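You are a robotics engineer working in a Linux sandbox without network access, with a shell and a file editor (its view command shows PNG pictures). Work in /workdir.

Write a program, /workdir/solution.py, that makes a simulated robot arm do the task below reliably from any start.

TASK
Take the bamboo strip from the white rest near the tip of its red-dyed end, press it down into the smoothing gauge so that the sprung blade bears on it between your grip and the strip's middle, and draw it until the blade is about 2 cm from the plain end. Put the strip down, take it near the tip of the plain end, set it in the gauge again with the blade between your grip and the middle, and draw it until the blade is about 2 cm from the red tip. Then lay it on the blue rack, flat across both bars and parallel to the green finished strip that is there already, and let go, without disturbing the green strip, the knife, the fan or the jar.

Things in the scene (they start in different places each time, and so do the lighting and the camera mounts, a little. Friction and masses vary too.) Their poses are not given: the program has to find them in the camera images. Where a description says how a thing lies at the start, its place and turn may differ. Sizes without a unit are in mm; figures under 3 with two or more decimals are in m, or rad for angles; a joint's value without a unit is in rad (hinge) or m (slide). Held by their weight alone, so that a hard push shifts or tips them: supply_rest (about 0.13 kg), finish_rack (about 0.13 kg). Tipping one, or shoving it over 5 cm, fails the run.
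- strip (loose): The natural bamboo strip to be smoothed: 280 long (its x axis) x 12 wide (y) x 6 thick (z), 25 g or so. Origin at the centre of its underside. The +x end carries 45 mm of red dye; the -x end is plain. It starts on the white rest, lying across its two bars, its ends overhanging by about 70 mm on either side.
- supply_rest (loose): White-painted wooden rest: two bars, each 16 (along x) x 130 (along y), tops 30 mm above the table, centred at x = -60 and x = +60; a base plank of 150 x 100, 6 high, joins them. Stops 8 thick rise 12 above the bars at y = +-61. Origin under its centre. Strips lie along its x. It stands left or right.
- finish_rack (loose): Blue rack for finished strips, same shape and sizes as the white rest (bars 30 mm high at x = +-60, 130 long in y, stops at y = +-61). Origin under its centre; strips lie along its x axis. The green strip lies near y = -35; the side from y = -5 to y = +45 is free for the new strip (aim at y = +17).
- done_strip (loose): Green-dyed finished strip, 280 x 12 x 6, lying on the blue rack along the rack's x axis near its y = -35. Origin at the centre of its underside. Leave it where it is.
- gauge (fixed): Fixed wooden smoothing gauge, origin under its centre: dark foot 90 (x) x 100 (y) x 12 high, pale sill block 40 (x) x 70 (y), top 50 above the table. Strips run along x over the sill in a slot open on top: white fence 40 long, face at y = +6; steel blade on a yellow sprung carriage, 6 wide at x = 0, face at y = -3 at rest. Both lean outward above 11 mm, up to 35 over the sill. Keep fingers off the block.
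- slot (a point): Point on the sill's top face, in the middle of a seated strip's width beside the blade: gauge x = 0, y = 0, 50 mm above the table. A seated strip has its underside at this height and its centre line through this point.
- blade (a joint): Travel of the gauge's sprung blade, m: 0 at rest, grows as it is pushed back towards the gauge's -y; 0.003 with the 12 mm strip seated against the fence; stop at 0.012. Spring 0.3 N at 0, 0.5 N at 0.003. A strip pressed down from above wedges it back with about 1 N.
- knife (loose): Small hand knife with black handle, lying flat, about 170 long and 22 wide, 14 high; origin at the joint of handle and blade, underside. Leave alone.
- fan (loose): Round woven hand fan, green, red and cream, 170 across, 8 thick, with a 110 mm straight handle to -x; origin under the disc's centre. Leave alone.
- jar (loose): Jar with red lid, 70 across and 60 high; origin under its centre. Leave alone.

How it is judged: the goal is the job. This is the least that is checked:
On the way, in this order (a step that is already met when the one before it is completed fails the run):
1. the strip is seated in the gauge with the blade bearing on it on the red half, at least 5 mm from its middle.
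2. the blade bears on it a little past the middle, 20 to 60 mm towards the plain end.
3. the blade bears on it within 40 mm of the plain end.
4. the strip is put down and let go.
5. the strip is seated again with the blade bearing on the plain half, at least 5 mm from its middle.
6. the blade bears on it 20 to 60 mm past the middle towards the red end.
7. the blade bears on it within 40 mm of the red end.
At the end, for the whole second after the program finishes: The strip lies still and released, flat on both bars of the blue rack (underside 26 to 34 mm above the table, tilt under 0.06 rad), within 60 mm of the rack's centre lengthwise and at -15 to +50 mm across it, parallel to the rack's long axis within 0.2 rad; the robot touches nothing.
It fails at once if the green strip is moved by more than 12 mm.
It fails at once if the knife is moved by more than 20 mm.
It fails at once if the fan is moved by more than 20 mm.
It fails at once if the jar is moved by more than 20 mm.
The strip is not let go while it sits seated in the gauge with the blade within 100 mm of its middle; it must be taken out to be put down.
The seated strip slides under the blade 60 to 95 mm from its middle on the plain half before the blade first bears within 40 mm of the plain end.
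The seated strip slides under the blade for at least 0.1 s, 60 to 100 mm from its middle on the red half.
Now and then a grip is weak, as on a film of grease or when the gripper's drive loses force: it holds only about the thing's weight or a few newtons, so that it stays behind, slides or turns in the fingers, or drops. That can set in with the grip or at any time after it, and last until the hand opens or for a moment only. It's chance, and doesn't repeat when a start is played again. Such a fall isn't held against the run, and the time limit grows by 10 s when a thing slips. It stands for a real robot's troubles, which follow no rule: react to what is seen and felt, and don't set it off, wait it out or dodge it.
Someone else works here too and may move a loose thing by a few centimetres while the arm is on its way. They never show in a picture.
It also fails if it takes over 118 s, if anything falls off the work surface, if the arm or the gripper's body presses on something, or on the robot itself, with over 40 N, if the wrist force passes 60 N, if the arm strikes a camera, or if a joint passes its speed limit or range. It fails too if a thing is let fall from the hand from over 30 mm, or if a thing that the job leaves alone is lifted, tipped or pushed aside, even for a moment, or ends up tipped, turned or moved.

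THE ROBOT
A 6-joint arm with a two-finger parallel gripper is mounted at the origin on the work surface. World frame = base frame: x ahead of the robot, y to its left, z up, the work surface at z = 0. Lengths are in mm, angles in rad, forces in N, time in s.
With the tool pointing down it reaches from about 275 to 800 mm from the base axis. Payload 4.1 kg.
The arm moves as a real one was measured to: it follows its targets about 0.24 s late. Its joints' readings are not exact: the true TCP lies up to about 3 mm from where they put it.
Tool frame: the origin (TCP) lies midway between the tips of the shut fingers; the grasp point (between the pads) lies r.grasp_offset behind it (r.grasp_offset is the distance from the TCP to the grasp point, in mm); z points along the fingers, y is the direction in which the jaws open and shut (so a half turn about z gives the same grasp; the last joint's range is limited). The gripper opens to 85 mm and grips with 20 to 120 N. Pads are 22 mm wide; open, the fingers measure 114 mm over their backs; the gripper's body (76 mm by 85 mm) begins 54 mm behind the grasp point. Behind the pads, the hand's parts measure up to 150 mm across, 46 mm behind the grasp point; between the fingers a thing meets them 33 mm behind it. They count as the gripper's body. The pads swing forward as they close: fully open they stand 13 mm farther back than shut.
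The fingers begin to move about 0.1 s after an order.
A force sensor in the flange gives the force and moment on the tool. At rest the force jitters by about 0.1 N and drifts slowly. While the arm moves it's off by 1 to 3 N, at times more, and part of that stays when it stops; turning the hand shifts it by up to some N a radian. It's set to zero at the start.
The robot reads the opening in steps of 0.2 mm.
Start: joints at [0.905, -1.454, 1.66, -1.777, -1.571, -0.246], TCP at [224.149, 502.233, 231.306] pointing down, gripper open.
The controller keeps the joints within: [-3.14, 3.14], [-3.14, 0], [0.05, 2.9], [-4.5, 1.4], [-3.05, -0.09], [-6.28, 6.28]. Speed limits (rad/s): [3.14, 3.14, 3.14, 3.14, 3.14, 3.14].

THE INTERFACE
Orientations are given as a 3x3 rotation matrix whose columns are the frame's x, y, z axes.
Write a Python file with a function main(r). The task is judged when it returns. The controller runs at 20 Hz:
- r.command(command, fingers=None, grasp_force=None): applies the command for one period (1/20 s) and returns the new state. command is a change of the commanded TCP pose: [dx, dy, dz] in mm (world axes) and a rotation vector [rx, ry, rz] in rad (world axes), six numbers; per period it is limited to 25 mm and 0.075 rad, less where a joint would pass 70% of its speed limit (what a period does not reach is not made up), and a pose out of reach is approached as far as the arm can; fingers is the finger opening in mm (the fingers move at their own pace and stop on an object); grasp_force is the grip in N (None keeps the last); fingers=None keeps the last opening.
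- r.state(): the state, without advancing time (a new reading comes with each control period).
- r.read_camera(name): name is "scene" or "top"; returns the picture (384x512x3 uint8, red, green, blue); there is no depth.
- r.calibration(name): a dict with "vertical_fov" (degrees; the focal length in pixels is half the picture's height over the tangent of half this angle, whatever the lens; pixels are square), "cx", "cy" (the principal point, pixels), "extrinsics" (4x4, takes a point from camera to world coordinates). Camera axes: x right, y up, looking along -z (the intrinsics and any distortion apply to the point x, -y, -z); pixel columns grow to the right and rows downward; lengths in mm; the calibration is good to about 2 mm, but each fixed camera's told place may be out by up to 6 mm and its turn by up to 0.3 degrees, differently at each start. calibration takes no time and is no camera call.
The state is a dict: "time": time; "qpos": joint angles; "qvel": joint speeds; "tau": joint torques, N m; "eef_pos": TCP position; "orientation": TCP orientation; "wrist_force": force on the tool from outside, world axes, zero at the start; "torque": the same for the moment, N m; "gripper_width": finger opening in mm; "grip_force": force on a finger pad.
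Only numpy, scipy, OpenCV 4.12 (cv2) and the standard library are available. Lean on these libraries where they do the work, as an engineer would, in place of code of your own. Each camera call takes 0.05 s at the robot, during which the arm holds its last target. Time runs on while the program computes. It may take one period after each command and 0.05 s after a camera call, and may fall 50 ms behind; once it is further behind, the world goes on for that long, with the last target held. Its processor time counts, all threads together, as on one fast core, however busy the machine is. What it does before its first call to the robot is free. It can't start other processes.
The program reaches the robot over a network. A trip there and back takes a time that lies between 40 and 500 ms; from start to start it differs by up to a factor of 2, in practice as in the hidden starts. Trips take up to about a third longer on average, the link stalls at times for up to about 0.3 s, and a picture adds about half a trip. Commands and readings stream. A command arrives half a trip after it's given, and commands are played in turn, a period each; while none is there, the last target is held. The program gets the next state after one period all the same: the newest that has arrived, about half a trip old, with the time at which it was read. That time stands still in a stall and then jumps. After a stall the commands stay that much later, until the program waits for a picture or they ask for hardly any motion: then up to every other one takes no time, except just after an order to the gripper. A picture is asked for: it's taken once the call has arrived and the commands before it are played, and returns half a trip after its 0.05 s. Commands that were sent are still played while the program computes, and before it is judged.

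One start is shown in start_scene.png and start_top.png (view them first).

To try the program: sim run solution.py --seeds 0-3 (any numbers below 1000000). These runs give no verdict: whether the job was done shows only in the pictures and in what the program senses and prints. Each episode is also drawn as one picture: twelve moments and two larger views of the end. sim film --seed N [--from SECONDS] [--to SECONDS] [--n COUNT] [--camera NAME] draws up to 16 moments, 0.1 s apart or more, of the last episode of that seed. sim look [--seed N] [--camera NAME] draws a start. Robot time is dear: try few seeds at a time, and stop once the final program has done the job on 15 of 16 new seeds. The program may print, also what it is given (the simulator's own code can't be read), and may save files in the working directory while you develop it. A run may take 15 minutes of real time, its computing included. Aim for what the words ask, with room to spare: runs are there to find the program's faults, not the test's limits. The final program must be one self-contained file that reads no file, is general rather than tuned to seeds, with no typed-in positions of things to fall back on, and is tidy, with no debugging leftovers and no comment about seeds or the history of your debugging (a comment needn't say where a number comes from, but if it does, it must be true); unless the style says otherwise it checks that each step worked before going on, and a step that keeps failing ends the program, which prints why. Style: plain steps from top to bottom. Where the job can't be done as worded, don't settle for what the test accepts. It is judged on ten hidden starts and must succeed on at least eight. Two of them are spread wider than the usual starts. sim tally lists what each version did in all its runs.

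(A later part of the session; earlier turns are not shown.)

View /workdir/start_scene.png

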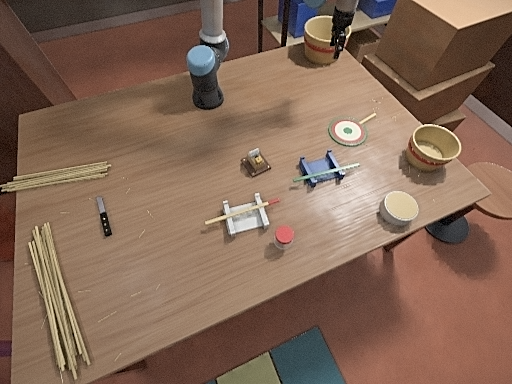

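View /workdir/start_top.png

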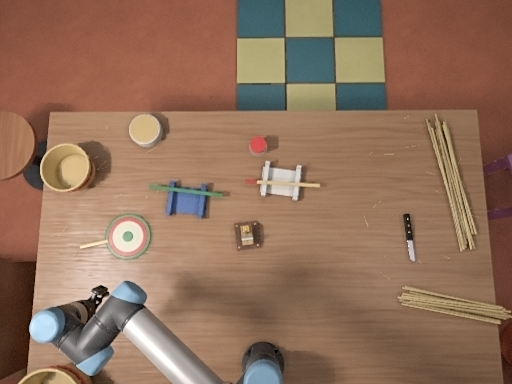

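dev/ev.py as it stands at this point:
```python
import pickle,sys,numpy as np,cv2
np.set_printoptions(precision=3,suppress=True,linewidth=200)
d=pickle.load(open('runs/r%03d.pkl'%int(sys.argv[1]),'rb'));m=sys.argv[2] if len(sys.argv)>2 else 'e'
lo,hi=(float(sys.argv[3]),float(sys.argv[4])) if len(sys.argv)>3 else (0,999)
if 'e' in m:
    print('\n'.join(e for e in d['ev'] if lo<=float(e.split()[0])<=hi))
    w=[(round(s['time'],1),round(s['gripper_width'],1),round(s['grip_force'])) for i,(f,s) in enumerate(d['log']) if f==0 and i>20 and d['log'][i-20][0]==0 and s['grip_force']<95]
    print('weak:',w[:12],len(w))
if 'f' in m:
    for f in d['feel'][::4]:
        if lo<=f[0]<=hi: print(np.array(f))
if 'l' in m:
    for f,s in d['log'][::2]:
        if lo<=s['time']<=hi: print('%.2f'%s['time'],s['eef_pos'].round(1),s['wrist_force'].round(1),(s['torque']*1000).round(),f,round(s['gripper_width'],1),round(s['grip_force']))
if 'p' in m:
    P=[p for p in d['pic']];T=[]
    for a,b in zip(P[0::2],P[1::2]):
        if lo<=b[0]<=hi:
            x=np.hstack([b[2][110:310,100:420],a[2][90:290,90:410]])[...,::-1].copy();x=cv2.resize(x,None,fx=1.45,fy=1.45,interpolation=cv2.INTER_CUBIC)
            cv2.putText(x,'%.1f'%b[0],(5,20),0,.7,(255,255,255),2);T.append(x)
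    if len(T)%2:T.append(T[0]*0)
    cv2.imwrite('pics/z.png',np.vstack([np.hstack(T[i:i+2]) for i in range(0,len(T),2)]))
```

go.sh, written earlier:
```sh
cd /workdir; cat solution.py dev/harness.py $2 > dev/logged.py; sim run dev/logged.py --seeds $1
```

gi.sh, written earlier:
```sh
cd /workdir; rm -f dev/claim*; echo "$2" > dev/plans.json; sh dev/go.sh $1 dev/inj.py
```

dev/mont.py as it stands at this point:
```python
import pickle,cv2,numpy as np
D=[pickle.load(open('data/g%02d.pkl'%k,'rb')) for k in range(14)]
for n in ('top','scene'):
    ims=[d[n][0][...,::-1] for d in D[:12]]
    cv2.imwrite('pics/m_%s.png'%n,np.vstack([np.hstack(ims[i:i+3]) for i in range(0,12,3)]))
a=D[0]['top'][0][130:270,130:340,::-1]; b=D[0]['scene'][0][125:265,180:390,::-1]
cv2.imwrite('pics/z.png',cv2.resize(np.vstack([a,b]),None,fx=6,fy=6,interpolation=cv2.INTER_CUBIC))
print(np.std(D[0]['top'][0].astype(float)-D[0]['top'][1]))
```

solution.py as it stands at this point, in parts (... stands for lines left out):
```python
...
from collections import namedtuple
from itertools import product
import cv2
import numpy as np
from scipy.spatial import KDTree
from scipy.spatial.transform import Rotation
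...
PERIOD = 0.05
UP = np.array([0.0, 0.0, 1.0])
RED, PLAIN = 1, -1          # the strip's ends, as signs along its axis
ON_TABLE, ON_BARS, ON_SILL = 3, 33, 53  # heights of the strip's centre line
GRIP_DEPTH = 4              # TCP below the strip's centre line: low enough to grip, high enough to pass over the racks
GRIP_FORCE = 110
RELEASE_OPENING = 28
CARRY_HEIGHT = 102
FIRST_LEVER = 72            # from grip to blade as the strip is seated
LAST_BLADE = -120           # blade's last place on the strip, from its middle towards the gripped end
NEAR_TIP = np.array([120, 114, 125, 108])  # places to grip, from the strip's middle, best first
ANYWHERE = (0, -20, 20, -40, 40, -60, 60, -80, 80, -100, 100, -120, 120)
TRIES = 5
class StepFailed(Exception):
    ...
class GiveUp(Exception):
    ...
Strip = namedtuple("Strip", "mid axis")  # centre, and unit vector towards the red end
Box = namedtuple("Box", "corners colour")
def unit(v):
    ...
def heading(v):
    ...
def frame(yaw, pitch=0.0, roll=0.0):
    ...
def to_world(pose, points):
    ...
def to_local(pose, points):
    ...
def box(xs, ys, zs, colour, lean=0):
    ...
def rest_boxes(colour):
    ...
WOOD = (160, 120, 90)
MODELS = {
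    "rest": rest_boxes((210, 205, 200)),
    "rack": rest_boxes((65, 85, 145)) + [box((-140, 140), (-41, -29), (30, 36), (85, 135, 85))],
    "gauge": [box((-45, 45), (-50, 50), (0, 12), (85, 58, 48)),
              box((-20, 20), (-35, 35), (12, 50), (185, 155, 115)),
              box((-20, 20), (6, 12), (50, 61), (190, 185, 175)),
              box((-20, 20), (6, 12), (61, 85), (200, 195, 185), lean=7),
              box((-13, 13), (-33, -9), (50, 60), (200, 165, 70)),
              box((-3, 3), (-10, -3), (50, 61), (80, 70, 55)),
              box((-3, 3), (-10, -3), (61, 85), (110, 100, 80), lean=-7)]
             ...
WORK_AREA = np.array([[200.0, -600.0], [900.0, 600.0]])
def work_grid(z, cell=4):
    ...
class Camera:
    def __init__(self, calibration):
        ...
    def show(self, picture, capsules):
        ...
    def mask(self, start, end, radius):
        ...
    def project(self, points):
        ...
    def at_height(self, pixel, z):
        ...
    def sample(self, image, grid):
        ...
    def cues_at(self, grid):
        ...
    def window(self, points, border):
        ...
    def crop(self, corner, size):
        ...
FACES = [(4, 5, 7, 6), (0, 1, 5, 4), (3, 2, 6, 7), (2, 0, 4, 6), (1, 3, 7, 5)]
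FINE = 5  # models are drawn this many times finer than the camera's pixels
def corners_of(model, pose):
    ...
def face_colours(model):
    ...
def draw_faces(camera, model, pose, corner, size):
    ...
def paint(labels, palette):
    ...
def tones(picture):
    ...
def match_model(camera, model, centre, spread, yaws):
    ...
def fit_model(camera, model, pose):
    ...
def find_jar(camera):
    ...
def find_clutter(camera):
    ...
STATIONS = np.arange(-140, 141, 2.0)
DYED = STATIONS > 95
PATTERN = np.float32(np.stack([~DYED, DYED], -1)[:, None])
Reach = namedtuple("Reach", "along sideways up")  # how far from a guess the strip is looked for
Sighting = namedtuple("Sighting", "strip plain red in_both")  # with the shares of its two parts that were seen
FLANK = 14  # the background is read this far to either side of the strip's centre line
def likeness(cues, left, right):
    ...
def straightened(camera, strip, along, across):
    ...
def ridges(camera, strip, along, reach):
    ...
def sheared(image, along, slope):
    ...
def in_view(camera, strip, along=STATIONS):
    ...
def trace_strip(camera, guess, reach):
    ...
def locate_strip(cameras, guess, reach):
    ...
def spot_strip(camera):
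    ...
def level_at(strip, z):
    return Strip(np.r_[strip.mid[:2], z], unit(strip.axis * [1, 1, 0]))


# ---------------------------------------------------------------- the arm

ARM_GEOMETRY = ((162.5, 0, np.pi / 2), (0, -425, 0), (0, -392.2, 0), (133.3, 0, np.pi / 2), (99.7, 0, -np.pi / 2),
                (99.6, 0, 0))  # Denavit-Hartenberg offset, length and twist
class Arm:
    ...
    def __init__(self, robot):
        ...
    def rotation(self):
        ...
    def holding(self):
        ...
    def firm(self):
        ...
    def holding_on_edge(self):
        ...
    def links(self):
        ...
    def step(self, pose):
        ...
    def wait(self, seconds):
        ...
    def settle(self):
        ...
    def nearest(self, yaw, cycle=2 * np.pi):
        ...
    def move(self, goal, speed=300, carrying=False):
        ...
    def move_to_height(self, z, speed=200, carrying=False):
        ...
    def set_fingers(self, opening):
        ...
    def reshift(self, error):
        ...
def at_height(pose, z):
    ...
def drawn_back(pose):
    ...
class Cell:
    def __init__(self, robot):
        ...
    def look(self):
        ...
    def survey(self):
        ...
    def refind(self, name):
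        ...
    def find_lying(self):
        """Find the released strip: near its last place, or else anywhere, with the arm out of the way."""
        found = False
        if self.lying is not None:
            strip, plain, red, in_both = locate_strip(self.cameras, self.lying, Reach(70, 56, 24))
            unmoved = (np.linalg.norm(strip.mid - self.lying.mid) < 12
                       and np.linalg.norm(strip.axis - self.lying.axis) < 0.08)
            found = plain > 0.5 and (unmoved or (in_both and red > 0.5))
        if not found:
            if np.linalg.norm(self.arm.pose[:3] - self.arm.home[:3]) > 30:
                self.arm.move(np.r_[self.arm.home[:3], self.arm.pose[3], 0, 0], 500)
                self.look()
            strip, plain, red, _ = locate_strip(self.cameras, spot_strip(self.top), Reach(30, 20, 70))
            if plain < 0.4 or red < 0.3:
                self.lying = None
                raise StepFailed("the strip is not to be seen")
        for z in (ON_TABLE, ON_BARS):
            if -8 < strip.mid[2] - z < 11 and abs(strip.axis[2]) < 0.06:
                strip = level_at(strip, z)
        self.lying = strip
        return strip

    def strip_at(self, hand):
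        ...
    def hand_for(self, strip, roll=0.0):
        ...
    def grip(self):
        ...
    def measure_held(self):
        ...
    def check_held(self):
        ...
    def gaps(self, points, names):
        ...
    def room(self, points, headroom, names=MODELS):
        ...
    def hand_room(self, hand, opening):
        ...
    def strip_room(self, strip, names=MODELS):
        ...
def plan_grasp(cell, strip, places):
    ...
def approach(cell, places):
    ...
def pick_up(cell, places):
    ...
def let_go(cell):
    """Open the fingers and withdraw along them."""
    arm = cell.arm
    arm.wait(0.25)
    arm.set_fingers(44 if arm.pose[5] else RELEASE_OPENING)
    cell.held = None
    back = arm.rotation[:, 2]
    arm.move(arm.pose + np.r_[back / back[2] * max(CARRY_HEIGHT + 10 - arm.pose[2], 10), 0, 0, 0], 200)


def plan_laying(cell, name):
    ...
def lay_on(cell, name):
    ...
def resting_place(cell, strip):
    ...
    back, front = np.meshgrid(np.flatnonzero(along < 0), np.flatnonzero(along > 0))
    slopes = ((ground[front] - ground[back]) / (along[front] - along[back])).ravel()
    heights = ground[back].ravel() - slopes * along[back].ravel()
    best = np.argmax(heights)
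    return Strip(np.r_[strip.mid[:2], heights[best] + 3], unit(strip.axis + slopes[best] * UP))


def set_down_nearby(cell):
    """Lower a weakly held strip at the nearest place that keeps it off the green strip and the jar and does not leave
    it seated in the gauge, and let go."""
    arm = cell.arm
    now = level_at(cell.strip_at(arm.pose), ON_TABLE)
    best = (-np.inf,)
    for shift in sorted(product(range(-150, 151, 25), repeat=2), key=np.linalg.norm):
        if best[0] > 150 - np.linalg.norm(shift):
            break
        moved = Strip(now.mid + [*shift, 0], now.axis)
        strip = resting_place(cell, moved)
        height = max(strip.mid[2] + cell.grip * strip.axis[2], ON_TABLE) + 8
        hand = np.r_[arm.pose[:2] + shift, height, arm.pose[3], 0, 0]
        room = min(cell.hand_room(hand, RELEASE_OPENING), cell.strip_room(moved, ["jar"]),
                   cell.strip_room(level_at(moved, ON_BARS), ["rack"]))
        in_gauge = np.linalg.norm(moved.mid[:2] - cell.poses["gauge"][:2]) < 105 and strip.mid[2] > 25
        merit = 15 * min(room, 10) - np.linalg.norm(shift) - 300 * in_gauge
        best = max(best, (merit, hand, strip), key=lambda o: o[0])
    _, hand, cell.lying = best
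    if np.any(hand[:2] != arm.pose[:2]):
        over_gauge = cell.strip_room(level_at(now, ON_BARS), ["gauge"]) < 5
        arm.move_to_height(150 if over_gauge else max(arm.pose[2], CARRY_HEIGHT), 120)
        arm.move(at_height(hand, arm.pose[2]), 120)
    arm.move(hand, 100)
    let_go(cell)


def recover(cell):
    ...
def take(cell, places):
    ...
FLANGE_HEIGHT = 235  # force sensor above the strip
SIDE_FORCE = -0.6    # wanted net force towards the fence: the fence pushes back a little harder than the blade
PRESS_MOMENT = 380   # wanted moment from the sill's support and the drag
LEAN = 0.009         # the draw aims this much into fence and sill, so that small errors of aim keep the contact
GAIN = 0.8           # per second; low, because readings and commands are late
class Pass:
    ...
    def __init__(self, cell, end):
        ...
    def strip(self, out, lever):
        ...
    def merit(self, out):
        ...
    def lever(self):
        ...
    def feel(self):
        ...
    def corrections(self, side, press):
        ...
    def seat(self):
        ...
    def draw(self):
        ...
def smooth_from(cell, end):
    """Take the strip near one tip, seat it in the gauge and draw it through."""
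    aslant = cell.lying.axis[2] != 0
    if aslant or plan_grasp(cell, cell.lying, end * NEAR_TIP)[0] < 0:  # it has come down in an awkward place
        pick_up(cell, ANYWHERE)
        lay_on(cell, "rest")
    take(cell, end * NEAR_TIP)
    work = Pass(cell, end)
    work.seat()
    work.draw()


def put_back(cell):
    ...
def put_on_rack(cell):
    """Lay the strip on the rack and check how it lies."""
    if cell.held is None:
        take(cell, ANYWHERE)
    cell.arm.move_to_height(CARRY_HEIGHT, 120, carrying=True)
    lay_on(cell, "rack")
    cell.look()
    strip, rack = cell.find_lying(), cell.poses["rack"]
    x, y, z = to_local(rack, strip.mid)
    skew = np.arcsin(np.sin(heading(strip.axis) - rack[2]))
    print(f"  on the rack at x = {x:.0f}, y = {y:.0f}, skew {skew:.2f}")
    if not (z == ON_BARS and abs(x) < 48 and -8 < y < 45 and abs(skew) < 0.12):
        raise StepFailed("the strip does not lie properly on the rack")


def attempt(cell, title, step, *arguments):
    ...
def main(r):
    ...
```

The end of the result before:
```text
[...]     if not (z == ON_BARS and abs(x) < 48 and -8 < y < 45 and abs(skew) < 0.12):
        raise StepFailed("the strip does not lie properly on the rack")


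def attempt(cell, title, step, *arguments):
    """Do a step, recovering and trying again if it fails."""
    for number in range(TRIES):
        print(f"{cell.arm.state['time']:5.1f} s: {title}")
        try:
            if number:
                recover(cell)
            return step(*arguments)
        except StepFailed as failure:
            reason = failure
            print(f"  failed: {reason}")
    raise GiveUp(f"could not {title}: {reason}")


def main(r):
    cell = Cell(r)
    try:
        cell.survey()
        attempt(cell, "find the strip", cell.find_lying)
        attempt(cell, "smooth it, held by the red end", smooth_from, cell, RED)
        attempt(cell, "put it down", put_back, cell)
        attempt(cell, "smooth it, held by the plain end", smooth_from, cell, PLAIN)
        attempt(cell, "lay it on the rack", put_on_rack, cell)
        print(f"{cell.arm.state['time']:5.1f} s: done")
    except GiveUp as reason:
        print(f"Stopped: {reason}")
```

```bash
cd /workdir && python3 - <<'E'
s=open('solution.py').read()
i=s.index('def set_down_nearby');j=s.index('    _, hand, cell.lying = best')
s=s[:i]+'''def set_down_nearby(cell):
    """Lower a weakly held strip at the nearest place that is clear of the gauge, the rack and the jar, and let go."""
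    arm = cell.arm
    now = level_at(cell.strip_at(arm.pose), ON_TABLE)
    steps = product(range(-150, 151, 25), repeat=2)  # along and across the strip, which trails best lengthwise
    best = (-np.inf,)
    for cost, along, across in sorted((np.hypot(x, 1.5 * y), x, y) for x, y in steps):
        if best[0] > 150 - cost:
            break
        shift = frame(heading(now.axis)) @ [along, across, 0]
        moved = Strip(now.mid + shift, now.axis)
        strip = resting_place(cell, moved)
        height = max(strip.mid[2] + cell.grip * strip.axis[2], ON_TABLE) + 8
        hand = np.r_[(arm.pose[:3] + shift)[:2], height, arm.pose[3], 0, 0]
        room = min(cell.hand_room(hand, RELEASE_OPENING), cell.strip_room(moved, ["gauge", "jar"]),
                   cell.strip_room(level_at(moved, ON_BARS), ["rack"]))
        best = max(best, (15 * min(room, 10) - cost, hand, strip), key=lambda o: o[0])
'''+s[j:]
open('solution.py','w').write(s)
E
sh dev/gi.sh 19,20 '[[1,10,null,false,11.7],[2,4.6,null,false,11.7]]'; sim tally | tail -2
```

```text
seed 19: ran (88.33 s, 4.11 s of it while the program computed)
  peaks (forces smoothed over 0.04 s; joint_speed as a share of its limit): {'wrist_N': 16.59, 'joint_speed': 0.28}
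  printed:
    PLAN [2, 4.6, None, False, 11.7]
      1.0 s: find the strip
      1.0 s: smooth it, held by the red end
      blade 21 mm from the tip; fence felt over 100% of the draw, sill 100%
     24.1 s: put it down
     30.7 s: smooth it, held by the plain end
      failed: the grip gave way
     42.1 s: smooth it, held by the plain end
      the grip is too poor to carry the strip
      failed: the grip gave way
     57.9 s: smooth it, held by the plain end
      blade 22 mm from the tip; fence felt over 100% of the draw, sill 100%
     79.3 s: lay it on the rack
      on the rack at x = -0, y = 18, skew 0.01
     86.7 s: done
    log 22
seed 20: ran (61.19 s, 3.77 s of it while the program computed)
  peaks (forces smoothed over 0.04 s; joint_speed as a share of its limit): {'wrist_N': 14.7, 'joint_speed': 0.39}
  printed:
    PLAN [1, 10, None, False, 11.7]
      0.9 s: find the strip
      0.9 s: smooth it, held by the red end
      blade 21 mm from the tip; fence felt over 100% of the draw, sill 100%
     23.6 s: put it down
      failed: the grip gave way
     23.6 s: put it down
      the grip is too poor to carry the strip
     32.5 s: smooth it, held by the plain end
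      blade 21 mm from the tip; fence felt over 100% of the draw, sill 100%
     52.0 s: lay it on the rack
      on the rack at x = 0, y = 18, skew 0.01
     59.5 s: done
    log 21
seed 19 drawn, picture: /workdir/pics/film_39_19.png
seed 20 drawn, picture: /workdir/pics/film_39_20.png
2 run
version 11, dev/logged.py: 2 runs, on seeds 19-20; peak wrist force 17 N, highest fall 4 mm, largest shift of a thing to be left alone 0 mm
The program as it stands hasn't run.
```

```bash
cd /workdir && python3 dev/ev.py 22 e 40 60 | cut -c1-200; python3 dev/ev.py 21 e 23 42| cut -c1-200; python3 dev/ev.py 22 l 55 58.5; sim film --seed 20 --from 24 --to 40 --n 16 --camera scene
```

```text
 41.3 locate_strip r12 d=[ 0.   -1.3   3.17] dax=[-0.    0.43 -0.53] -> [485.22  -6.88 104.17] [ 0.21  0.98 -0.01] seen 0.97 0.98 True
 41.3 measure_held True grip -120.0 held [120.01  -0.56   4.  ] [100.    -0.46   0.  ] shift [-4.08 -2.56  0.  ]
 41.7 INJECT
 42.1 seat RAISED the grip gave way
 42.1 >>   failed: the grip gave way
 42.1 >>  42.1 s: smooth it, held by the plain end
 43.2 locate_strip r12 d=[-0.    0.21  3.72] dax=[-0.    0.02  0.43] -> [484.72  -6.77  93.47] [0.22 0.98 0.  ] seen 0.96 0.98 True
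 43.2 measure_held True grip -120.0 held [120.    -0.53   4.  ] [100.    -0.44   0.  ] shift [-3.91 -2.59  0.  ]
 43.2 >>   the grip is too poor to carry the strip
 48.9 let_go done [ 385.65 -107.83  112.      1.36    0.      0.  ]
 48.9 set_down_nearby done [ 385.65 -107.83  112.      1.36    0.      0.  ]
 50.3 locate_strip r56 d=[0.   0.51 3.29] dax=[-0.01 -1.43  0.28] -> [410.98   9.47   6.29] [0.23 0.97 0.  ] seen 0.96 0.98 True
 50.3 recover done [ 385.65 -107.83  112.      1.36    0.      0.  ]
 50.3 plan_grasp (np.float64(14.851842477453303), array([ 383.49, -107.34,    2.  ,    1.34,   -0.  ,    0.  ]), 44)
 50.3 plan_grasp (np.float64(14.851842477453303), array([ 383.49, -107.34,    2.  ,    1.34,   -0.  ,    0.  ]), 44)
 52.5 locate_strip r56 d=[0.   0.01 3.15] dax=[-0. -0.  0.] -> [410.97   9.47   6.15] [0.23 0.97 0.  ] seen 0.96 0.98 True
 52.5 plan_grasp (np.float64(14.85280276105268), array([ 383.48, -107.34,    2.  ,    1.34,   -0.  ,    0.  ]), 44)
 57.9 let_go done [ 383.48 -107.34  112.      1.34    0.      0.  ]
 57.9 pick_up RAISED the grip gave way
 57.9 >>   failed: the grip gave way
 57.9 >>  57.9 s: smooth it, held by the plain end
 59.4 locate_strip r56 d=[-0.   -0.99  3.58] dax=[-0.   -0.01 -0.44] -> [411.94   9.25   6.58] [ 0.23  0.97 -0.  ] seen 0.97 0.98 True
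 59.4 recover done [ 383.48 -107.34  112.      1.34    0.      0.  ]
 59.4 plan_grasp (np.float64(14.872396023497217), array([ 384.43, -107.56,    2.  ,    1.34,    0.  ,    0.  ]), 44)
 59.4 plan_grasp (np.float64(14.872396023497217), array([ 384.43, -107.56,    2.  ,    1.34,    0.  ,    0.  ]), 44)
weak: [(55.7, 11.1, 19), (55.7, 11.1, 19), (55.8, 11.1, 19), (55.8, 11.1, 19), (55.9, 11.1, 19), (55.9, 11.1, 19), (55.9, 11.1, 19), (56.0, 11.1, 19), (56.0, 11.1, 19), (56.1, 11.1, 19), (56.2, 11.1, 
 23.6 locate_strip r12 d=[-2.13 -1.6   6.39] dax=[ 0.01  0.02 -0.75] -> [441.19 140.46  55.88] [-0.    1.    0.01] seen 1.00 0.08 True
 23.6 measure_held True grip 120.8 held [-120.8     0.59    4.  ] [100.    -0.49   0.  ] shift [-0.17  0.17  0.  ]
 23.6 >>   blade 21 mm from the tip; fence felt over 100% of the draw, sill 100%
 23.6 draw [440.59 262.67  47.84   1.58  -0.02   0.  ]
 23.6 >>  23.6 s: put it down
 23.6 >>   failed: the grip gave way
 23.6 >>  23.6 s: put it down
 24.8 locate_strip r12 d=[-2.11  0.13  5.69] dax=[ 0.01 -0.02 -0.93] -> [441.06 139.7   55.96] [-0.    1.    0.01] seen 1.00 0.09 True
 24.8 measure_held True grip 121.6 held [-121.57    0.62    4.  ] [100.    -0.51   0.  ] shift [-0.07  0.17  0.  ]
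 24.8 >>   the grip is too poor to carry the strip
 31.2 let_go done [440.02 362.66 112.     1.58   0.     0.  ]
 31.2 set_down_nearby done [440.02 362.66 112.     1.58   0.     0.  ]
 32.5 locate_strip r56 d=[2.   2.1  2.23] dax=[-0.    0.04 -0.06] -> [438.48 243.03   5.23] [-0.01  1.   -0.  ] seen 1.00 0.96 False
 32.5 recover done [440.02 362.66 112.     1.58   0.     0.  ]
 32.5 >>  32.5 s: smooth it, held by the plain end
 32.5 plan_grasp (np.float64(15.0), array([439.08, 123.03,   2.  ,   1.58,   0.  ,   0.  ]), 44)
 32.5 plan_grasp (np.float64(15.0), array([439.08, 123.03,   2.  ,   1.58,   0.  ,   0.  ]), 44)
 35.1 locate_strip r56 d=[ 2.   -0.65  2.66] dax=[-0.   -0.48  0.68] -> [439.11 245.03   5.66] [-0.    1.    0.01] seen 0.99 0.99 True
 35.1 plan_grasp (np.float64(15.0), array([439.15, 125.03,   2.  ,   1.57,  -0.  ,   0.  ]), 44)
 39.8 locate_strip r12 d=[0.   0.98 0.41] dax=[-0.   -0.68 -0.52] -> [438.13 245.03  28.41] [ 0.01  1.   -0.01] seen 0.99 0.98 True
 39.8 measure_held True grip -120.0 held [120.01  -0.81   1.  ] [100.    -0.68   0.  ] shift [1.72 0.17 0.  ]
 40.6 pick_up done [437.36 125.03 102.     1.57   0.     0.  ]
weak: [] 0
55.05 [ 379.6 -109.9    3.5] [ 0.9  0.7 -0.9] [ -0. -14.   8.] 0 41.6 0
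55.06 [ 379.6 -109.9    3.4] [ 1.1  0.5 -0.8] [ -0. -13.   3.] 0 40.4 0
55.24 [ 379.5 -109.9    2.3] [1.3 0.8 0.2] [-6. -1. 10.] 0 13.2 0
55.34 [ 380.  -110.2    2.6] [-1.   2.5 12.5] [412. 423.  36.] 0 7.0 109
55.46 [ 380.  -110.2    2.6] [-1.7  2.9 14.2] [559. 677.  36.] 0 7.0 109
55.56 [ 379.7 -110.     2.2] [0.9 0.1 1.7] [  7. -52.  10.] 0 11.1 20
55.67 [ 379.7 -110.     2.1] [1.4 0.3 1.5] [-11. -63.  14.] 0 11.1 19
55.77 [ 379.7 -110.     2.1] [0.9 0.5 0.8] [-17. -90.  13.] 0 11.1 19
55.86 [ 379.7 -110.     2.1] [1.1 0.7 1.4] [-12. -73.   5.] 0 11.1 19
55.93 [ 379.7 -110.     2.1] [1.3 0.3 1.5] [ -3. -71.  12.] 0 11.1 19
55.96 [ 379.7 -110.     2.1] [1.3 0.3 1.1] [ -4. -69.   7.] 0 11.1 19
56.17 [ 379.6 -110.     2.1] [ 1.2  0.3 -1.1] [-14. -35.   1.] 0 11.1 19
56.25 [ 379.5 -109.9    2.3] [ 1.   0.1 -0.9] [ 10. -17.   8.] 0 11.1 19
56.32 [ 379.6 -109.9    2.4] [ 1.   0.3 -1. ] [  3. -13.   9.] 0 11.1 19
56.47 [ 379.6 -109.9    2.6] [ 1.2  0.7 -1.6] [ -1. -19.   3.] 0 11.1 19
56.54 [ 379.6 -109.9    2.6] [ 1.   0.7 -1.3] [ -6. -19.  -4.] 0 11.1 19
56.67 [ 379.6 -109.9    2.7] [ 1.   0.8 -1.2] [ -1. -29.   2.] 28 11.1 19
56.77 [ 379.6 -109.9    2.7] [ 1.   0.5 -1.2] [ -3. -21.   1.] 28 11.1 19
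56.87 [ 379.6 -109.9    2.7] [ 1.1  0.4 -1.3] [ -4. -20.   7.] 28 11.1 19
56.94 [ 379.6 -109.9    2.7] [ 1.2  0.3 -0.9] [  6. -12.   6.] 28 13.6 0
57.07 [ 379.6 -109.9    2.7] [ 0.9  0.8 -0.9] [ -0. -12.   5.] 28 27.8 0
57.16 [ 379.6 -109.9    2.7] [ 1.2  0.  -0.7] [ 10. -11.   7.] 28 28.0 0
57.26 [ 379.6 -109.9    2.7] [ 1.   0.3 -0.7] [  6. -12.   6.] 28 28.0 0
57.37 [ 379.6 -109.9    2.7] [ 1.   0.7 -0.8] [  3. -21.  11.] 28 28.0 0
57.47 [ 379.5 -109.9    2.8] [ 0.9  0.7 -1.2] [10. -4. 11.] 28 28.0 0
57.57 [ 379.5 -109.9    4.4] [-0.1  0.9 -1.2] [ -7. -13.  -6.] 28 28.0 0
57.66 [ 379.5 -109.9    9.2] [-0.7  0.8 -1.1] [  4. -10. -12.] 28 28.0 0
57.73 [ 379.6 -110.    16. ] [-0.   0.2 -1.6] [  8. -15.   1.] 28 28.0 0
57.86 [ 379.9 -110.2   32.5] [ 0.5  0.7 -1.7] [ -1. -16.  -0.] 28 28.0 0
57.92 [ 380.1 -110.3   43.3] [ 0.1  0.9 -0.3] [ -2. -11.   4.] 28 28.0 0
58.01 [ 380.3 -110.5   57.6] [ 0.3  1.4 -0.7] [ -5. -21.   1.] 28 28.0 0
58.16 [ 380.4 -110.5   82.4] [ 0.5  0.8 -0. ] [  3. -20.  -7.] 28 28.0 0
58.27 [ 380.3 -110.4   96.5] [ 0.1  0.5 -0.4] [  6. -19.   2.] 28 28.0 0
58.37 [ 380.1 -110.3  104.4] [ 0.3  1.1 -0.1] [  3. -13. -13.] 28 28.0 0
58.46 [ 379.8 -110.1  108.3] [0.2 0.5 0.2] [ 1. -7. -2.] 28 28.0 0
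picture: /workdir/pics/part_0_20.png
```

```bash
cd /workdir && sim run solution.py --seeds 100-103
```

```text
seed 100: ran (82.21 s, 3.71 s of it while the program computed)
  peaks (forces smoothed over 0.04 s; joint_speed as a share of its limit): {'wrist_N': 4.82, 'joint_speed': 0.38}
  printed:
      0.8 s: find the strip
      0.8 s: smooth it, held by the red end
      failed: the grip gave way
     17.4 s: smooth it, held by the red end
      blade 22 mm from the tip; fence felt over 81% of the draw, sill 100%
     46.8 s: put it down
     52.9 s: smooth it, held by the plain end
      blade 21 mm from the tip; fence felt over 100% of the draw, sill 100%
     73.1 s: lay it on the rack
      on the rack at x = -2, y = 17, skew -0.01
     80.6 s: done
seed 101: ran (77.14 s, 3.92 s of it while the program computed)
  peaks (forces smoothed over 0.04 s; joint_speed as a share of its limit): {'wrist_N': 5.4, 'joint_speed': 0.38}
  printed:
      0.9 s: find the strip
      0.9 s: smooth it, held by the red end
      failed: the grip gave way
     10.5 s: smooth it, held by the red end
      blade 21 mm from the tip; fence felt over 100% of the draw, sill 100%
     39.6 s: put it down
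     46.4 s: smooth it, held by the plain end
      blade 22 mm from the tip; fence felt over 100% of the draw, sill 100%
     66.6 s: lay it on the rack
      on the rack at x = -0, y = 18, skew 0.01
     75.4 s: done
seed 102: ran (62.5 s, 3.17 s of it while the program computed)
  peaks (forces smoothed over 0.04 s; joint_speed as a share of its limit): {'wrist_N': 4.66, 'joint_speed': 0.42}
  printed:
      1.0 s: find the strip
      1.0 s: smooth it, held by the red end
      blade 20 mm from the tip; fence felt over 100% of the draw, sill 100%
     24.3 s: put it down
     31.0 s: smooth it, held by the plain end
      blade 21 mm from the tip; fence felt over 100% of the draw, sill 100%
     52.4 s: lay it on the rack
      on the rack at x = 15, y = 18, skew 0.01
     60.9 s: done
seed 103: ran (59.13 s, 2.99 s of it while the program computed)
  peaks (forces smoothed over 0.04 s; joint_speed as a share of its limit): {'wrist_N': 4.75, 'joint_speed': 0.35}
  printed:
      1.1 s: find the strip
      1.1 s: smooth it, held by the red end
      blade 20 mm from the tip; fence felt over 95% of the draw, sill 100%
     23.5 s: put it down
     29.8 s: smooth it, held by the plain end
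      blade 22 mm from the tip; fence felt over 100% of the draw, sill 100%
     49.8 s: lay it on the rack
      on the rack at x = 0, y = 18, skew 0.01
     57.5 s: done
seed 100 drawn, picture: /workdir/pics/film_43_100.png
seed 101 drawn, picture: /workdir/pics/film_43_101.png
seed 102 drawn, picture: /workdir/pics/film_43_102.png
seed 103 drawn, picture: /workdir/pics/film_43_103.png
4 run
```

```bash
cd /workdir && sim run solution.py --seeds 104-107; cat > dev/ends.py <<'E'
import sys,glob,cv2,numpy as np,os
T=[]
for s in sys.argv[1:]:
    f=max(glob.glob('pics/film_*_%s.png'%s),key=os.path.getmtime);x=cv2.imread(f)[675:]
    x=np.hstack([x[130:370,110:540],x[110:350,680:1110]]).copy();cv2.putText(x,s,(5,20),0,.7,(255,255,255),2);T.append(x)
cv2.imwrite('pics/z.png',np.vstack([np.hstack(T[i:i+2]) for i in range(0,len(T),2)]))
E
python3 dev/ends.py 100 101 102 103 104 105 106 107; sim tally | tail -2
```

View /workdir/pics/z.png

```text
seed 104: ran (63.66 s, 2.62 s of it while the program computed)
  peaks (forces smoothed over 0.04 s; joint_speed as a share of its limit): {'wrist_N': 4.48, 'joint_speed': 0.32}
  printed:
      1.1 s: find the strip
      1.1 s: smooth it, held by the red end
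      blade 20 mm from the tip; fence felt over 100% of the draw, sill 100%
     24.5 s: put it down
     31.3 s: smooth it, held by the plain end
      blade 21 mm from the tip; fence felt over 100% of the draw, sill 100%
     53.2 s: lay it on the rack
      on the rack at x = -0, y = 18, skew 0.00
     62.0 s: done
seed 105: ran (73.14 s, 3.63 s of it while the program computed)
  peaks (forces smoothed over 0.04 s; joint_speed as a share of its limit): {'wrist_N': 5.06, 'joint_speed': 0.41}
  printed:
      0.8 s: find the strip
      0.8 s: smooth it, held by the red end
      blade 21 mm from the tip; fence felt over 100% of the draw, sill 100%
     20.6 s: put it down
     27.9 s: smooth it, held by the plain end
      failed: the grip gave way
     34.9 s: smooth it, held by the plain end
      failed: the strip has slipped in the fingers
     44.4 s: smooth it, held by the plain end
      blade 22 mm from the tip; fence felt over 100% of the draw, sill 100%
     63.7 s: lay it on the rack
      on the rack at x = -0, y = 18, skew 0.01
     71.5 s: done
seed 106: ran (56.41 s, 2.92 s of it while the program computed)
  peaks (forces smoothed over 0.04 s; joint_speed as a share of its limit): {'wrist_N': 5.07, 'joint_speed': 0.32}
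  printed:
      1.1 s: find the strip
      1.1 s: smooth it, held by the red end
      blade 21 mm from the tip; fence felt over 100% of the draw, sill 100%
     23.0 s: put it down
     28.9 s: smooth it, held by the plain end
      blade 22 mm from the tip; fence felt over 100% of the draw, sill 100%
     47.8 s: lay it on the rack
      on the rack at x = -2, y = 18, skew -0.00
     54.8 s: done
seed 107: ran (108.72 s, 5.67 s of it while the program computed)
  peaks (forces smoothed over 0.04 s; joint_speed as a share of its limit): {'wrist_N': 7.53, 'joint_speed': 0.41}
  printed:
      0.8 s: find the strip
      0.8 s: smooth it, held by the red end
      blade 20 mm from the tip; fence felt over 100% of the draw, sill 100%
     22.3 s: put it down
     29.2 s: smooth it, held by the plain end
      blade 21 mm from the tip; fence felt over 100% of the draw, sill 100%
     49.2 s: lay it on the rack
      on the rack at x = -2, y = 17, skew 0.02
      failed: the strip does not lie properly on the rack
     56.8 s: lay it on the rack
      on the rack at x = -0, y = 19, skew 0.01
      failed: the strip does not lie properly on the rack
     71.6 s: lay it on the rack
      on the rack at x = -0, y = 19, skew 0.01
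      failed: the strip does not lie properly on the rack
     85.6 s: lay it on the rack
      failed: the grip gave way
     93.0 s: lay it on the rack
      on the rack at x = 0, y = 19, skew 0.01
      failed: the strip does not lie properly on the rack
    Stopped: could not lay it on the rack: the strip does not lie properly on the rack
seed 104 drawn, picture: /workdir/pics/film_47_104.png
seed 105 drawn, picture: /workdir/pics/film_47_105.png
seed 106 drawn, picture: /workdir/pics/film_47_106.png
seed 107 drawn, picture: /workdir/pics/film_47_107.png
4 run
version 11, dev/logged.py: 2 runs, on seeds 19-20; peak wrist force 17 N, highest fall 4 mm, largest shift of a thing to be left alone 0 mm
version 12, solution.py as it stands: 8 runs, on seeds 100-107; peak wrist force 8 N, highest fall 5 mm, largest shift of a thing to be left alone 0 mm
```

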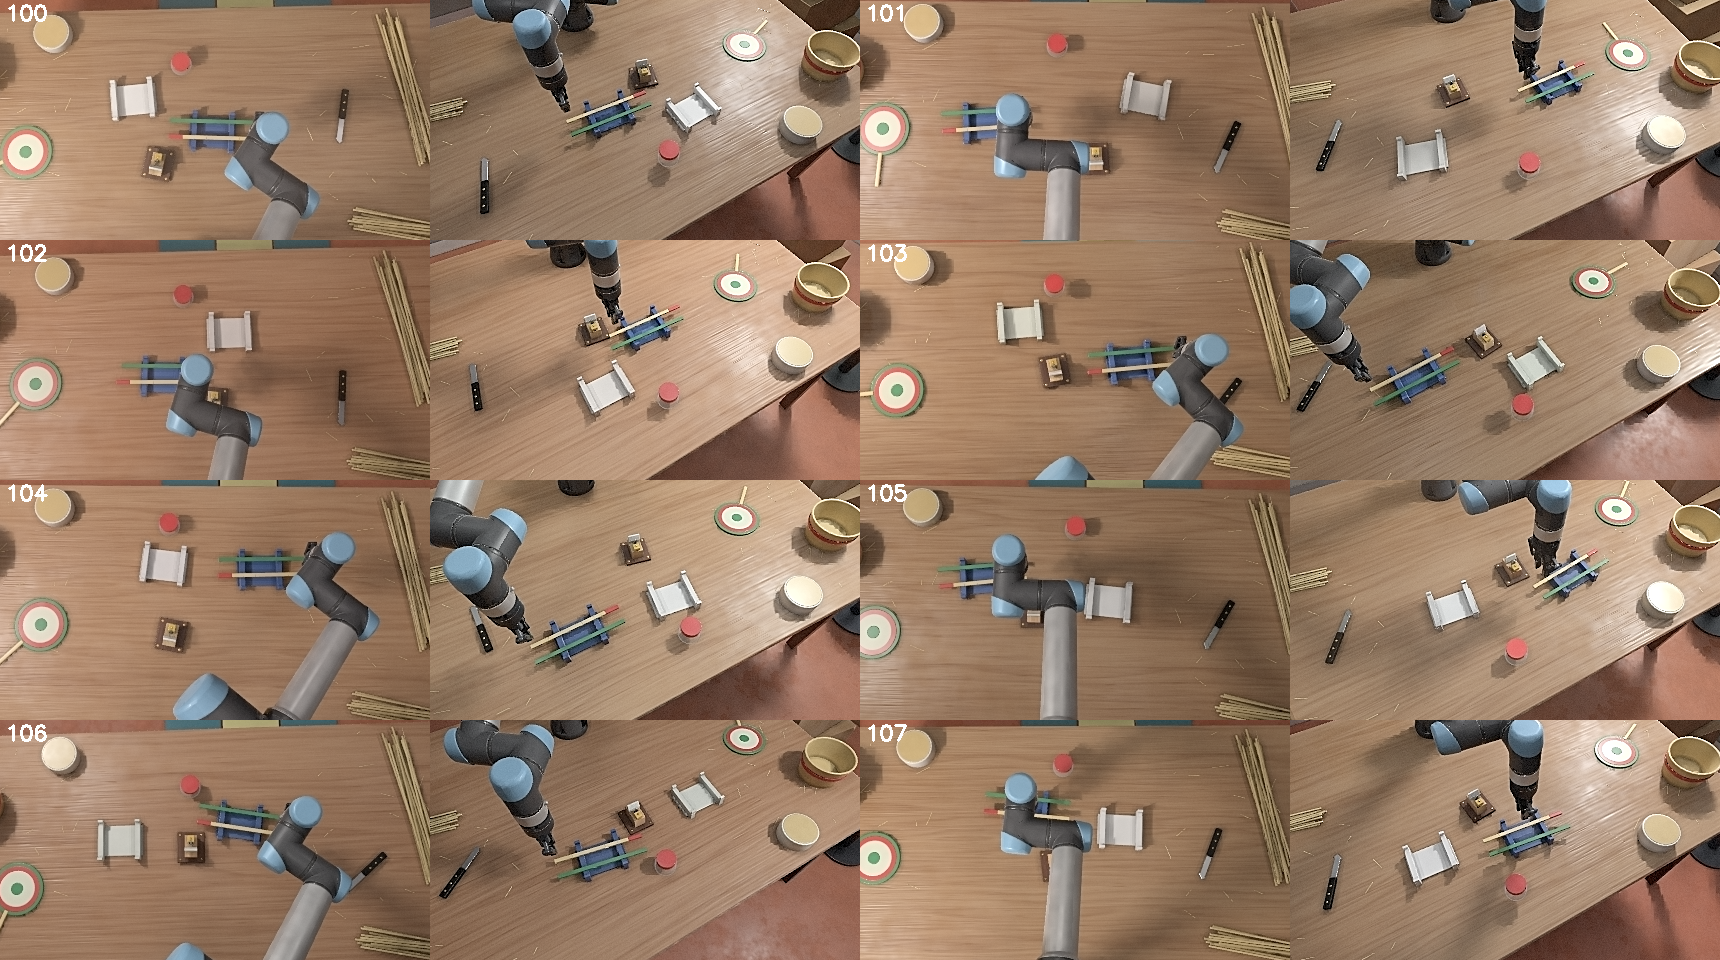

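```bash
cd /workdir && cat > dev/short.py <<'E'
TRIES=2
E
sh dev/go.sh 107 dev/short.py | tail -12; python3 dev/ev.py 23 e | grep -E 'locate|survey|>>' | cut -c1-200
```

```text
     36.9 s: smooth it, held by the plain end
      blade 21 mm from the tip; fence felt over 100% of the draw, sill 100%
     65.6 s: lay it on the rack
      on the rack at x = -2, y = 17, skew 0.02
      failed: the strip does not lie properly on the rack
     73.3 s: lay it on the rack
      on the rack at x = -0, y = 19, skew 0.01
      failed: the strip does not lie properly on the rack
    Stopped: could not lay it on the rack: the strip does not lie properly on the rack
    log 23
seed 107 drawn, picture: /workdir/pics/film_48_107.png
1 run
  0.8 survey {'jar': array([800., -56.,   0.]), 'gauge': array([468.66, -24.92,   1.68]), 'rack': array([649.18,  65.42,   1.46]), 'rest': array([ 584.24, -240.03,    1.51])}
  0.8 >>   0.8 s: find the strip
  0.8 locate_strip r20 d=[ 0.    0.07 10.45] dax=[-0.01  0.95 -1.37] -> [ 572.16 -248.4    35.45] [ 0.09  1.   -0.01] seen 0.98 0.96 True
  0.8 >>   0.8 s: smooth it, held by the red end
  6.3 locate_strip r56 d=[-0.   -0.42  4.2 ] dax=[-0.   -0.57 -0.15] -> [ 572.58 -248.44   37.2 ] [ 0.1  1.  -0. ] seen 0.97 0.98 True
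 10.5 locate_strip r12 d=[-0.   -2.53  2.84] dax=[-0.02 -1.91  1.  ] -> [ 575.1  -248.68   60.84] [0.12 0.99 0.01] seen 1.00 0.09 True
 13.4 locate_strip r12 d=[-2.   -0.58  2.45] dax=[-0.    0.13 -0.18] -> [474.73 -74.64 103.45] [-0.11  0.99 -0.  ] seen 0.95 0.29 True
 23.3 locate_strip r12 d=[-0.07 -1.25  4.85] dax=[-0.    0.91 -2.77] -> [455.77  94.26  55.07] [-0.11  0.99 -0.01] seen 0.98 0.21 True
 23.3 >>   blade 20 mm from the tip; fence felt over 94% of the draw, sill 100%
 23.3 >>  23.3 s: put it down
 27.0 locate_strip r12 d=[-0.    2.16  2.15] dax=[-0.   -0.5  -0.53] -> [ 542.87 -231.98  108.15] [ 0.06  1.   -0.01] seen 0.99 0.16 True
 30.1 >>  30.1 s: smooth it, held by the plain end
 32.4 locate_strip r56 d=[-0.    0.56  3.55] dax=[-0.01 -0.53 -1.44] -> [ 583.68 -240.     36.55] [ 0.07  1.   -0.01] seen 0.98 0.97 True
 36.6 locate_strip r12 d=[ 0.   -0.15  2.27] dax=[-0.01 -0.57 -0.98] -> [ 583.83 -240.01   60.27] [ 0.07  1.   -0.01] seen 0.97 0.96 True
 36.9 >>   failed: the grip gave way
 36.9 >>  36.9 s: smooth it, held by the plain end
 38.0 locate_strip r12 d=[ -0.    -0.09 -19.97] dax=[ -1.44  -0.42 -16.92] -> [ 583.92 -239.99   48.4 ] [ 0.07  0.98 -0.17] seen 0.97 0.99 True
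 40.1 locate_strip r12 d=[-0.    0.12  0.75] dax=[-0.    0.1   0.64] -> [ 583.86 -239.01  107.31] [0.07 1.   0.01] seen 0.97 1.00 True
 41.8 locate_strip r12 d=[-2.    0.05  0.37] dax=[-0.    0.04  0.31] -> [ 550.16 -220.81  106.37] [0.06 1.   0.  ] seen 0.97 0.97 True
 46.1 locate_strip r56 d=[-0.    0.43  2.78] dax=[-0.   -0.11 -0.67] -> [ 583.82 -240.     35.78] [ 0.06  1.   -0.01] seen 0.97 0.99 True
 48.2 locate_strip r56 d=[ 0.   -0.43  3.77] dax=[-0.   -0.11 -0.66] -> [ 584.25 -240.03   36.77] [ 0.06  1.   -0.01] seen 0.97 0.99 True
 52.4 locate_strip r12 d=[ 0.   -0.74  1.75] dax=[-0.01 -0.21 -1.33] -> [ 584.98 -240.08   59.75] [ 0.06  1.   -0.01] seen 0.96 0.99 True
 55.6 locate_strip r12 d=[ 0.   -0.44  1.01] dax=[-0.   -0.3  -0.31] -> [463.82  22.85 102.01] [-0.11  0.99 -0.  ] seen 0.96 0.99 True
 65.6 locate_strip r12 d=[ 2.08 -0.62  6.09] dax=[ 0.   -1.09  1.55] -> [ 481.2  -142.13   56.3 ] [-0.1   0.99  0.  ] seen 0.97 0.61 True
 65.6 >>   blade 21 mm from the tip; fence felt over 100% of the draw, sill 100%
 65.6 >>  65.6 s: lay it on the rack
 68.8 locate_strip r12 d=[-0.    0.34 -0.98] dax=[-0.   -0.83 -0.02] -> [591.09  70.86 105.02] [ 0.12  0.99 -0.  ] seen 0.98 0.99 True
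 73.3 locate_strip r56 d=[-2.   -0.75  1.78] dax=[-0.03  2.3  -0.84] -> [631.81  65.35  34.78] [ 0.09  1.   -0.01] seen 0.97 0.98 True
 73.3 >>   on the rack at x = -2, y = 17, skew 0.02
 73.3 >>   failed: the strip does not lie properly on the rack
 73.3 >>  73.3 s: lay it on the rack
 74.5 locate_strip r56 d=[-0.   -0.07  2.22] dax=[-0.    0.22 -0.7 ] -> [631.88  65.35  35.22] [ 0.09  1.   -0.01] seen 0.97 0.98 True
 76.8 locate_strip r56 d=[0.   0.47 1.23] dax=[-0.   -0.34 -0.27] -> [631.41  65.39  34.23] [ 0.09  1.   -0.  ] seen 0.91 0.98 True
 81.0 locate_strip r12 d=[ 0.   -3.57 -0.26] dax=[-0.   -0.48 -0.31] -> [634.97  65.07  57.74] [ 0.09  1.   -0.  ] seen 0.95 0.97 True
 83.6 locate_strip r12 d=[ 0.   -0.46  0.25] dax=[-0.   -0.5  -0.53] -> [591.97  63.12 106.25] [ 0.12  0.99 -0.01] seen 0.97 0.97 True
 87.9 locate_strip r56 d=[0.   1.35 0.14] dax=[-0.    0.62  0.06] -> [629.95  67.57  33.14] [0.11 0.99 0.  ] seen 0.95 0.97 False
 87.9 >>   on the rack at x = -0, y = 19, skew 0.01
 87.9 >>   failed: the strip does not lie properly on the rack
 87.9 >> Stopped: could not lay it on the rack: the strip does not lie properly on the rack
```

```bash
cd /workdir && sim film --seed 105 --from 40.5 --to 43.5 --n 4 --camera scene; sim film --seed 100 --from 16 --to 22 --n 4 --camera scene; ls -t pics | head -3
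```

```text
picture: /workdir/pics/part_1_105.png
picture: /workdir/pics/part_2_100.png
part_2_100.png
part_1_105.png
film_48_107.png
```

View /workdir/pics/part_1_105.png

View /workdir/pics/part_2_100.png

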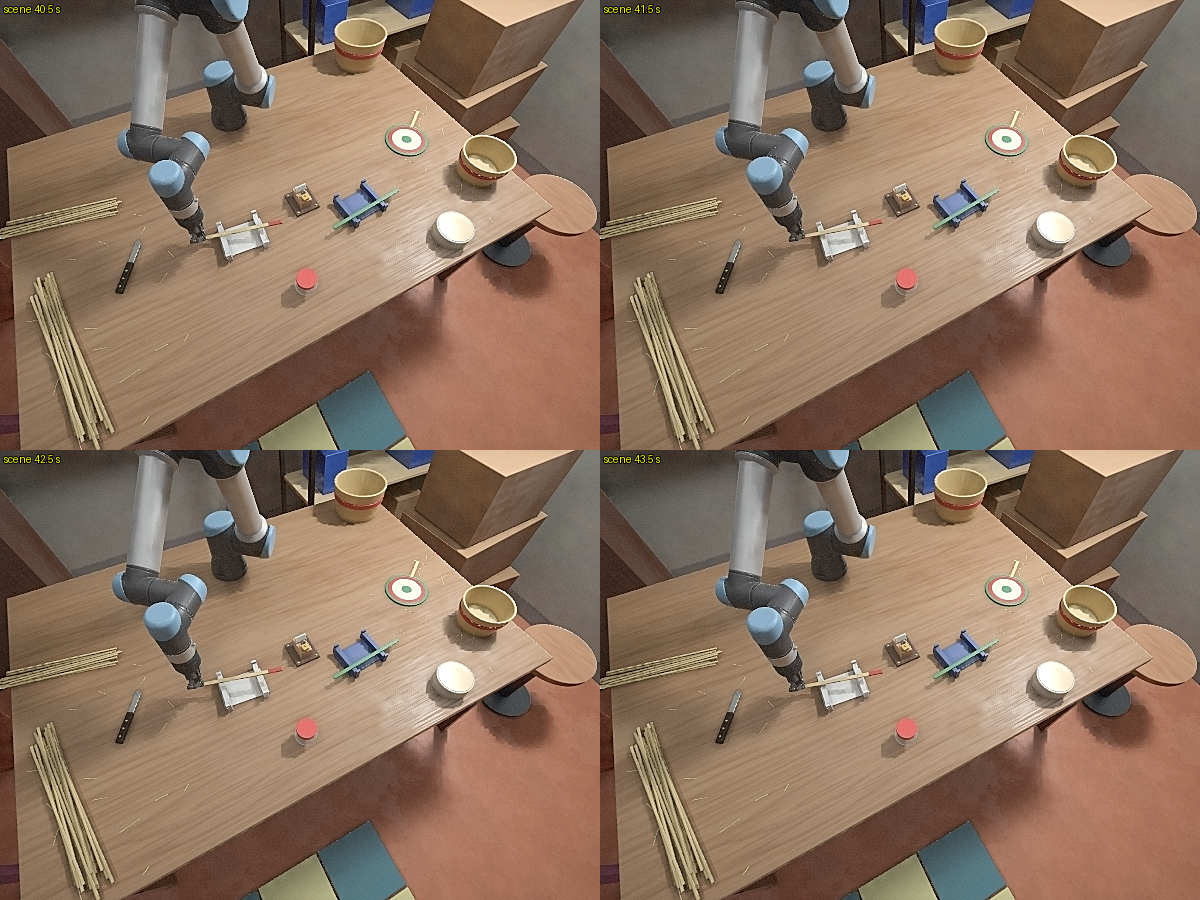

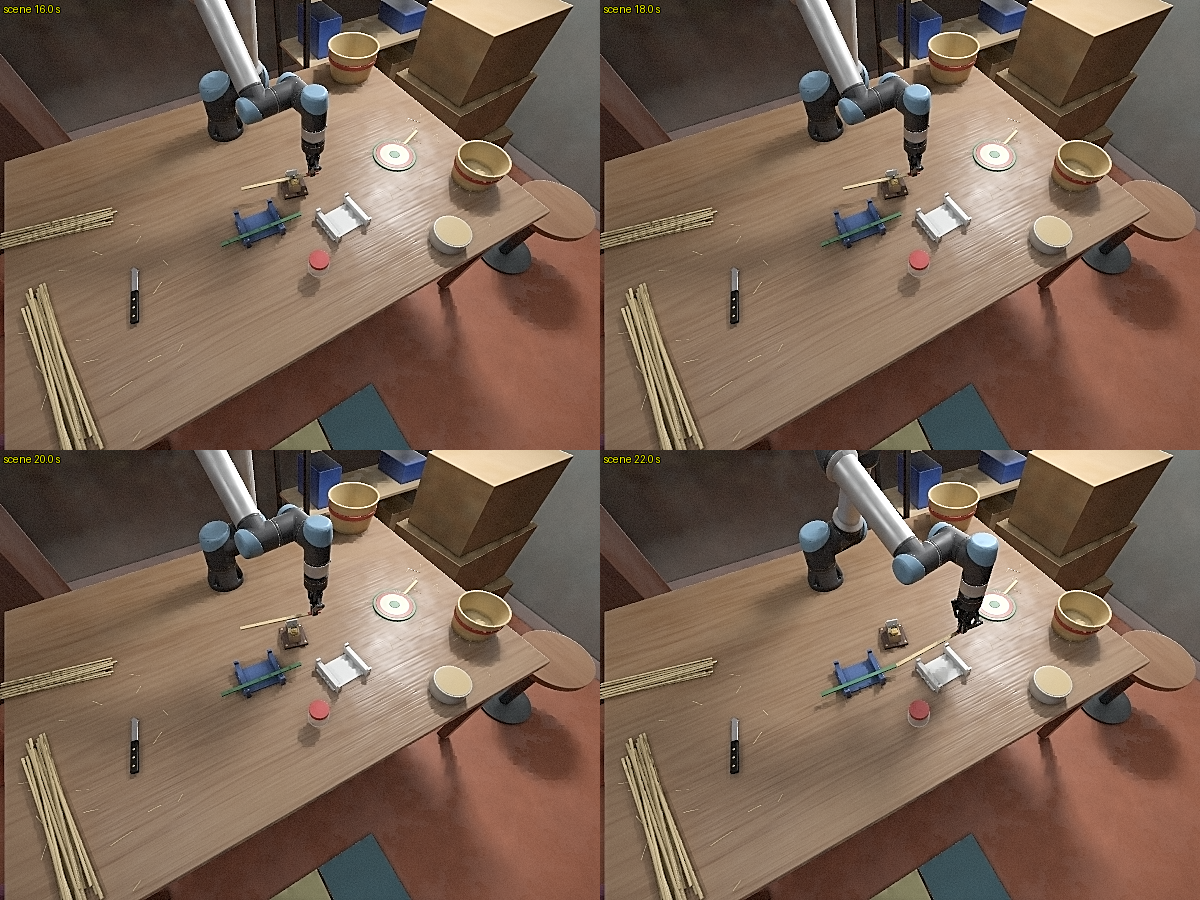

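```bash
cd /workdir && python3 - <<'E'
s=open('solution.py').read()
def rep(a,b):
    global s
    assert s.count(a)==1,(a,s.count(a))
    s=s.replace(a,b)
rep('''    return Strip(np.r_[strip.mid[:2], z], unit(strip.axis * [1, 1, 0]))
''','''    return Strip(np.r_[strip.mid[:2], z], unit(strip.axis * [1, 1, 0]))


def lies_at(strip, z):
    """Whether the strip is level at this height, as far as the cameras can tell."""
    return -8 < strip.mid[2] - z < 11 and abs(strip.axis[2]) < 0.06
''')
rep('''            if -8 < strip.mid[2] - z < 11 and abs(strip.axis[2]) < 0.06:
''','''            if lies_at(strip, z):
''')
rep('''    aslant = cell.lying.axis[2] != 0
    if aslant or plan_grasp(''','''    level = lies_at(cell.lying, ON_BARS) or lies_at(cell.lying, ON_TABLE)
    if not level or plan_grasp(''')
rep('''    x, y, z = to_local(rack, strip.mid)''','''    x, y, _ = to_local(rack, strip.mid)''')
rep('''(z == ON_BARS and''','''(lies_at(strip, ON_BARS) and''')
rep('''44 if arm.pose[5] else''','''44 if abs(arm.pose[5]) > 0.1 else''')
rep('''    if np.any(hand[:2] != arm.pose[:2]):''','''    if not np.allclose(hand[:2], arm.pose[:2]):''')
open('solution.py','w').write(s)
E
grep -n '==\|!=' solution.py; awk 'length>120' solution.py; sim run solution.py --seeds 200-203
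```

```text
68:    return Box(np.array([[x, y + lean * (z == zs[1]), z] for z in zs for y in ys for x in xs], float), colour)
431:        return self.opening == 0 and self.state["gripper_width"] > 1
499:            if abs(widths[-1] - opening) < 1 or (widths[-1] < 13 and opening == 0 and np.ptp(widths[-5:]) < 0.3):
761:        if name == "rest":
seed 200: ran (73.54 s, 3.35 s of it while the program computed)
  peaks (forces smoothed over 0.04 s; joint_speed as a share of its limit): {'wrist_N': 4.92, 'joint_speed': 0.36}
  printed:
      0.8 s: find the strip
      0.8 s: smooth it, held by the red end
      blade 21 mm from the tip; fence felt over 100% of the draw, sill 100%
     22.3 s: put it down
     28.6 s: smooth it, held by the plain end
      failed: the grip gave way
     36.1 s: smooth it, held by the plain end
      failed: the grip gave way
     44.1 s: smooth it, held by the plain end
      blade 22 mm from the tip; fence felt over 100% of the draw, sill 100%
     64.3 s: lay it on the rack
      on the rack at x = -2, y = 18, skew 0.01
     71.9 s: done
seed 201: ran (57.14 s, 2.63 s of it while the program computed)
  peaks (forces smoothed over 0.04 s; joint_speed as a share of its limit): {'wrist_N': 4.63, 'joint_speed': 0.31}
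  printed:
      0.8 s: find the strip
      0.8 s: smooth it, held by the red end
      blade 21 mm from the tip; fence felt over 100% of the draw, sill 100%
     22.5 s: put it down
     28.7 s: smooth it, held by the plain end
      blade 22 mm from the tip; fence felt over 100% of the draw, sill 100%
     48.0 s: lay it on the rack
      on the rack at x = -0, y = 18, skew 0.01
     55.6 s: done
seed 202: ran (71.96 s, 3.42 s of it while the program computed)
  peaks (forces smoothed over 0.04 s; joint_speed as a share of its limit): {'wrist_N': 4.9, 'joint_speed': 0.44}
  printed:
      1.1 s: find the strip
      1.1 s: smooth it, held by the red end
      blade 22 mm from the tip; fence felt over 100% of the draw, sill 100%
     22.9 s: put it down
     30.4 s: smooth it, held by the plain end
      failed: the strip has slipped in the fingers
     40.0 s: smooth it, held by the plain end
      blade 21 mm from the tip; fence felt over 100% of the draw, sill 100%
     61.5 s: lay it on the rack
      on the rack at x = 0, y = 18, skew 0.01
     70.3 s: done
seed 203: ran (58.88 s, 2.92 s of it while the program computed)
  peaks (forces smoothed over 0.04 s; joint_speed as a share of its limit): {'wrist_N': 5.24, 'joint_speed': 0.42}
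  printed:
      1.1 s: find the strip
      1.1 s: smooth it, held by the red end
      blade 20 mm from the tip; fence felt over 100% of the draw, sill 100%
     23.0 s: put it down
     29.6 s: smooth it, held by the plain end
      blade 20 mm from the tip; fence felt over 100% of the draw, sill 100%
     49.6 s: lay it on the rack
      on the rack at x = -2, y = 19, skew 0.01
     57.3 s: done
seed 200 drawn, picture: /workdir/pics/film_52_200.png
seed 201 drawn, picture: /workdir/pics/film_52_201.png
seed 202 drawn, picture: /workdir/pics/film_52_202.png
seed 203 drawn, picture: /workdir/pics/film_52_203.png
4 run
```

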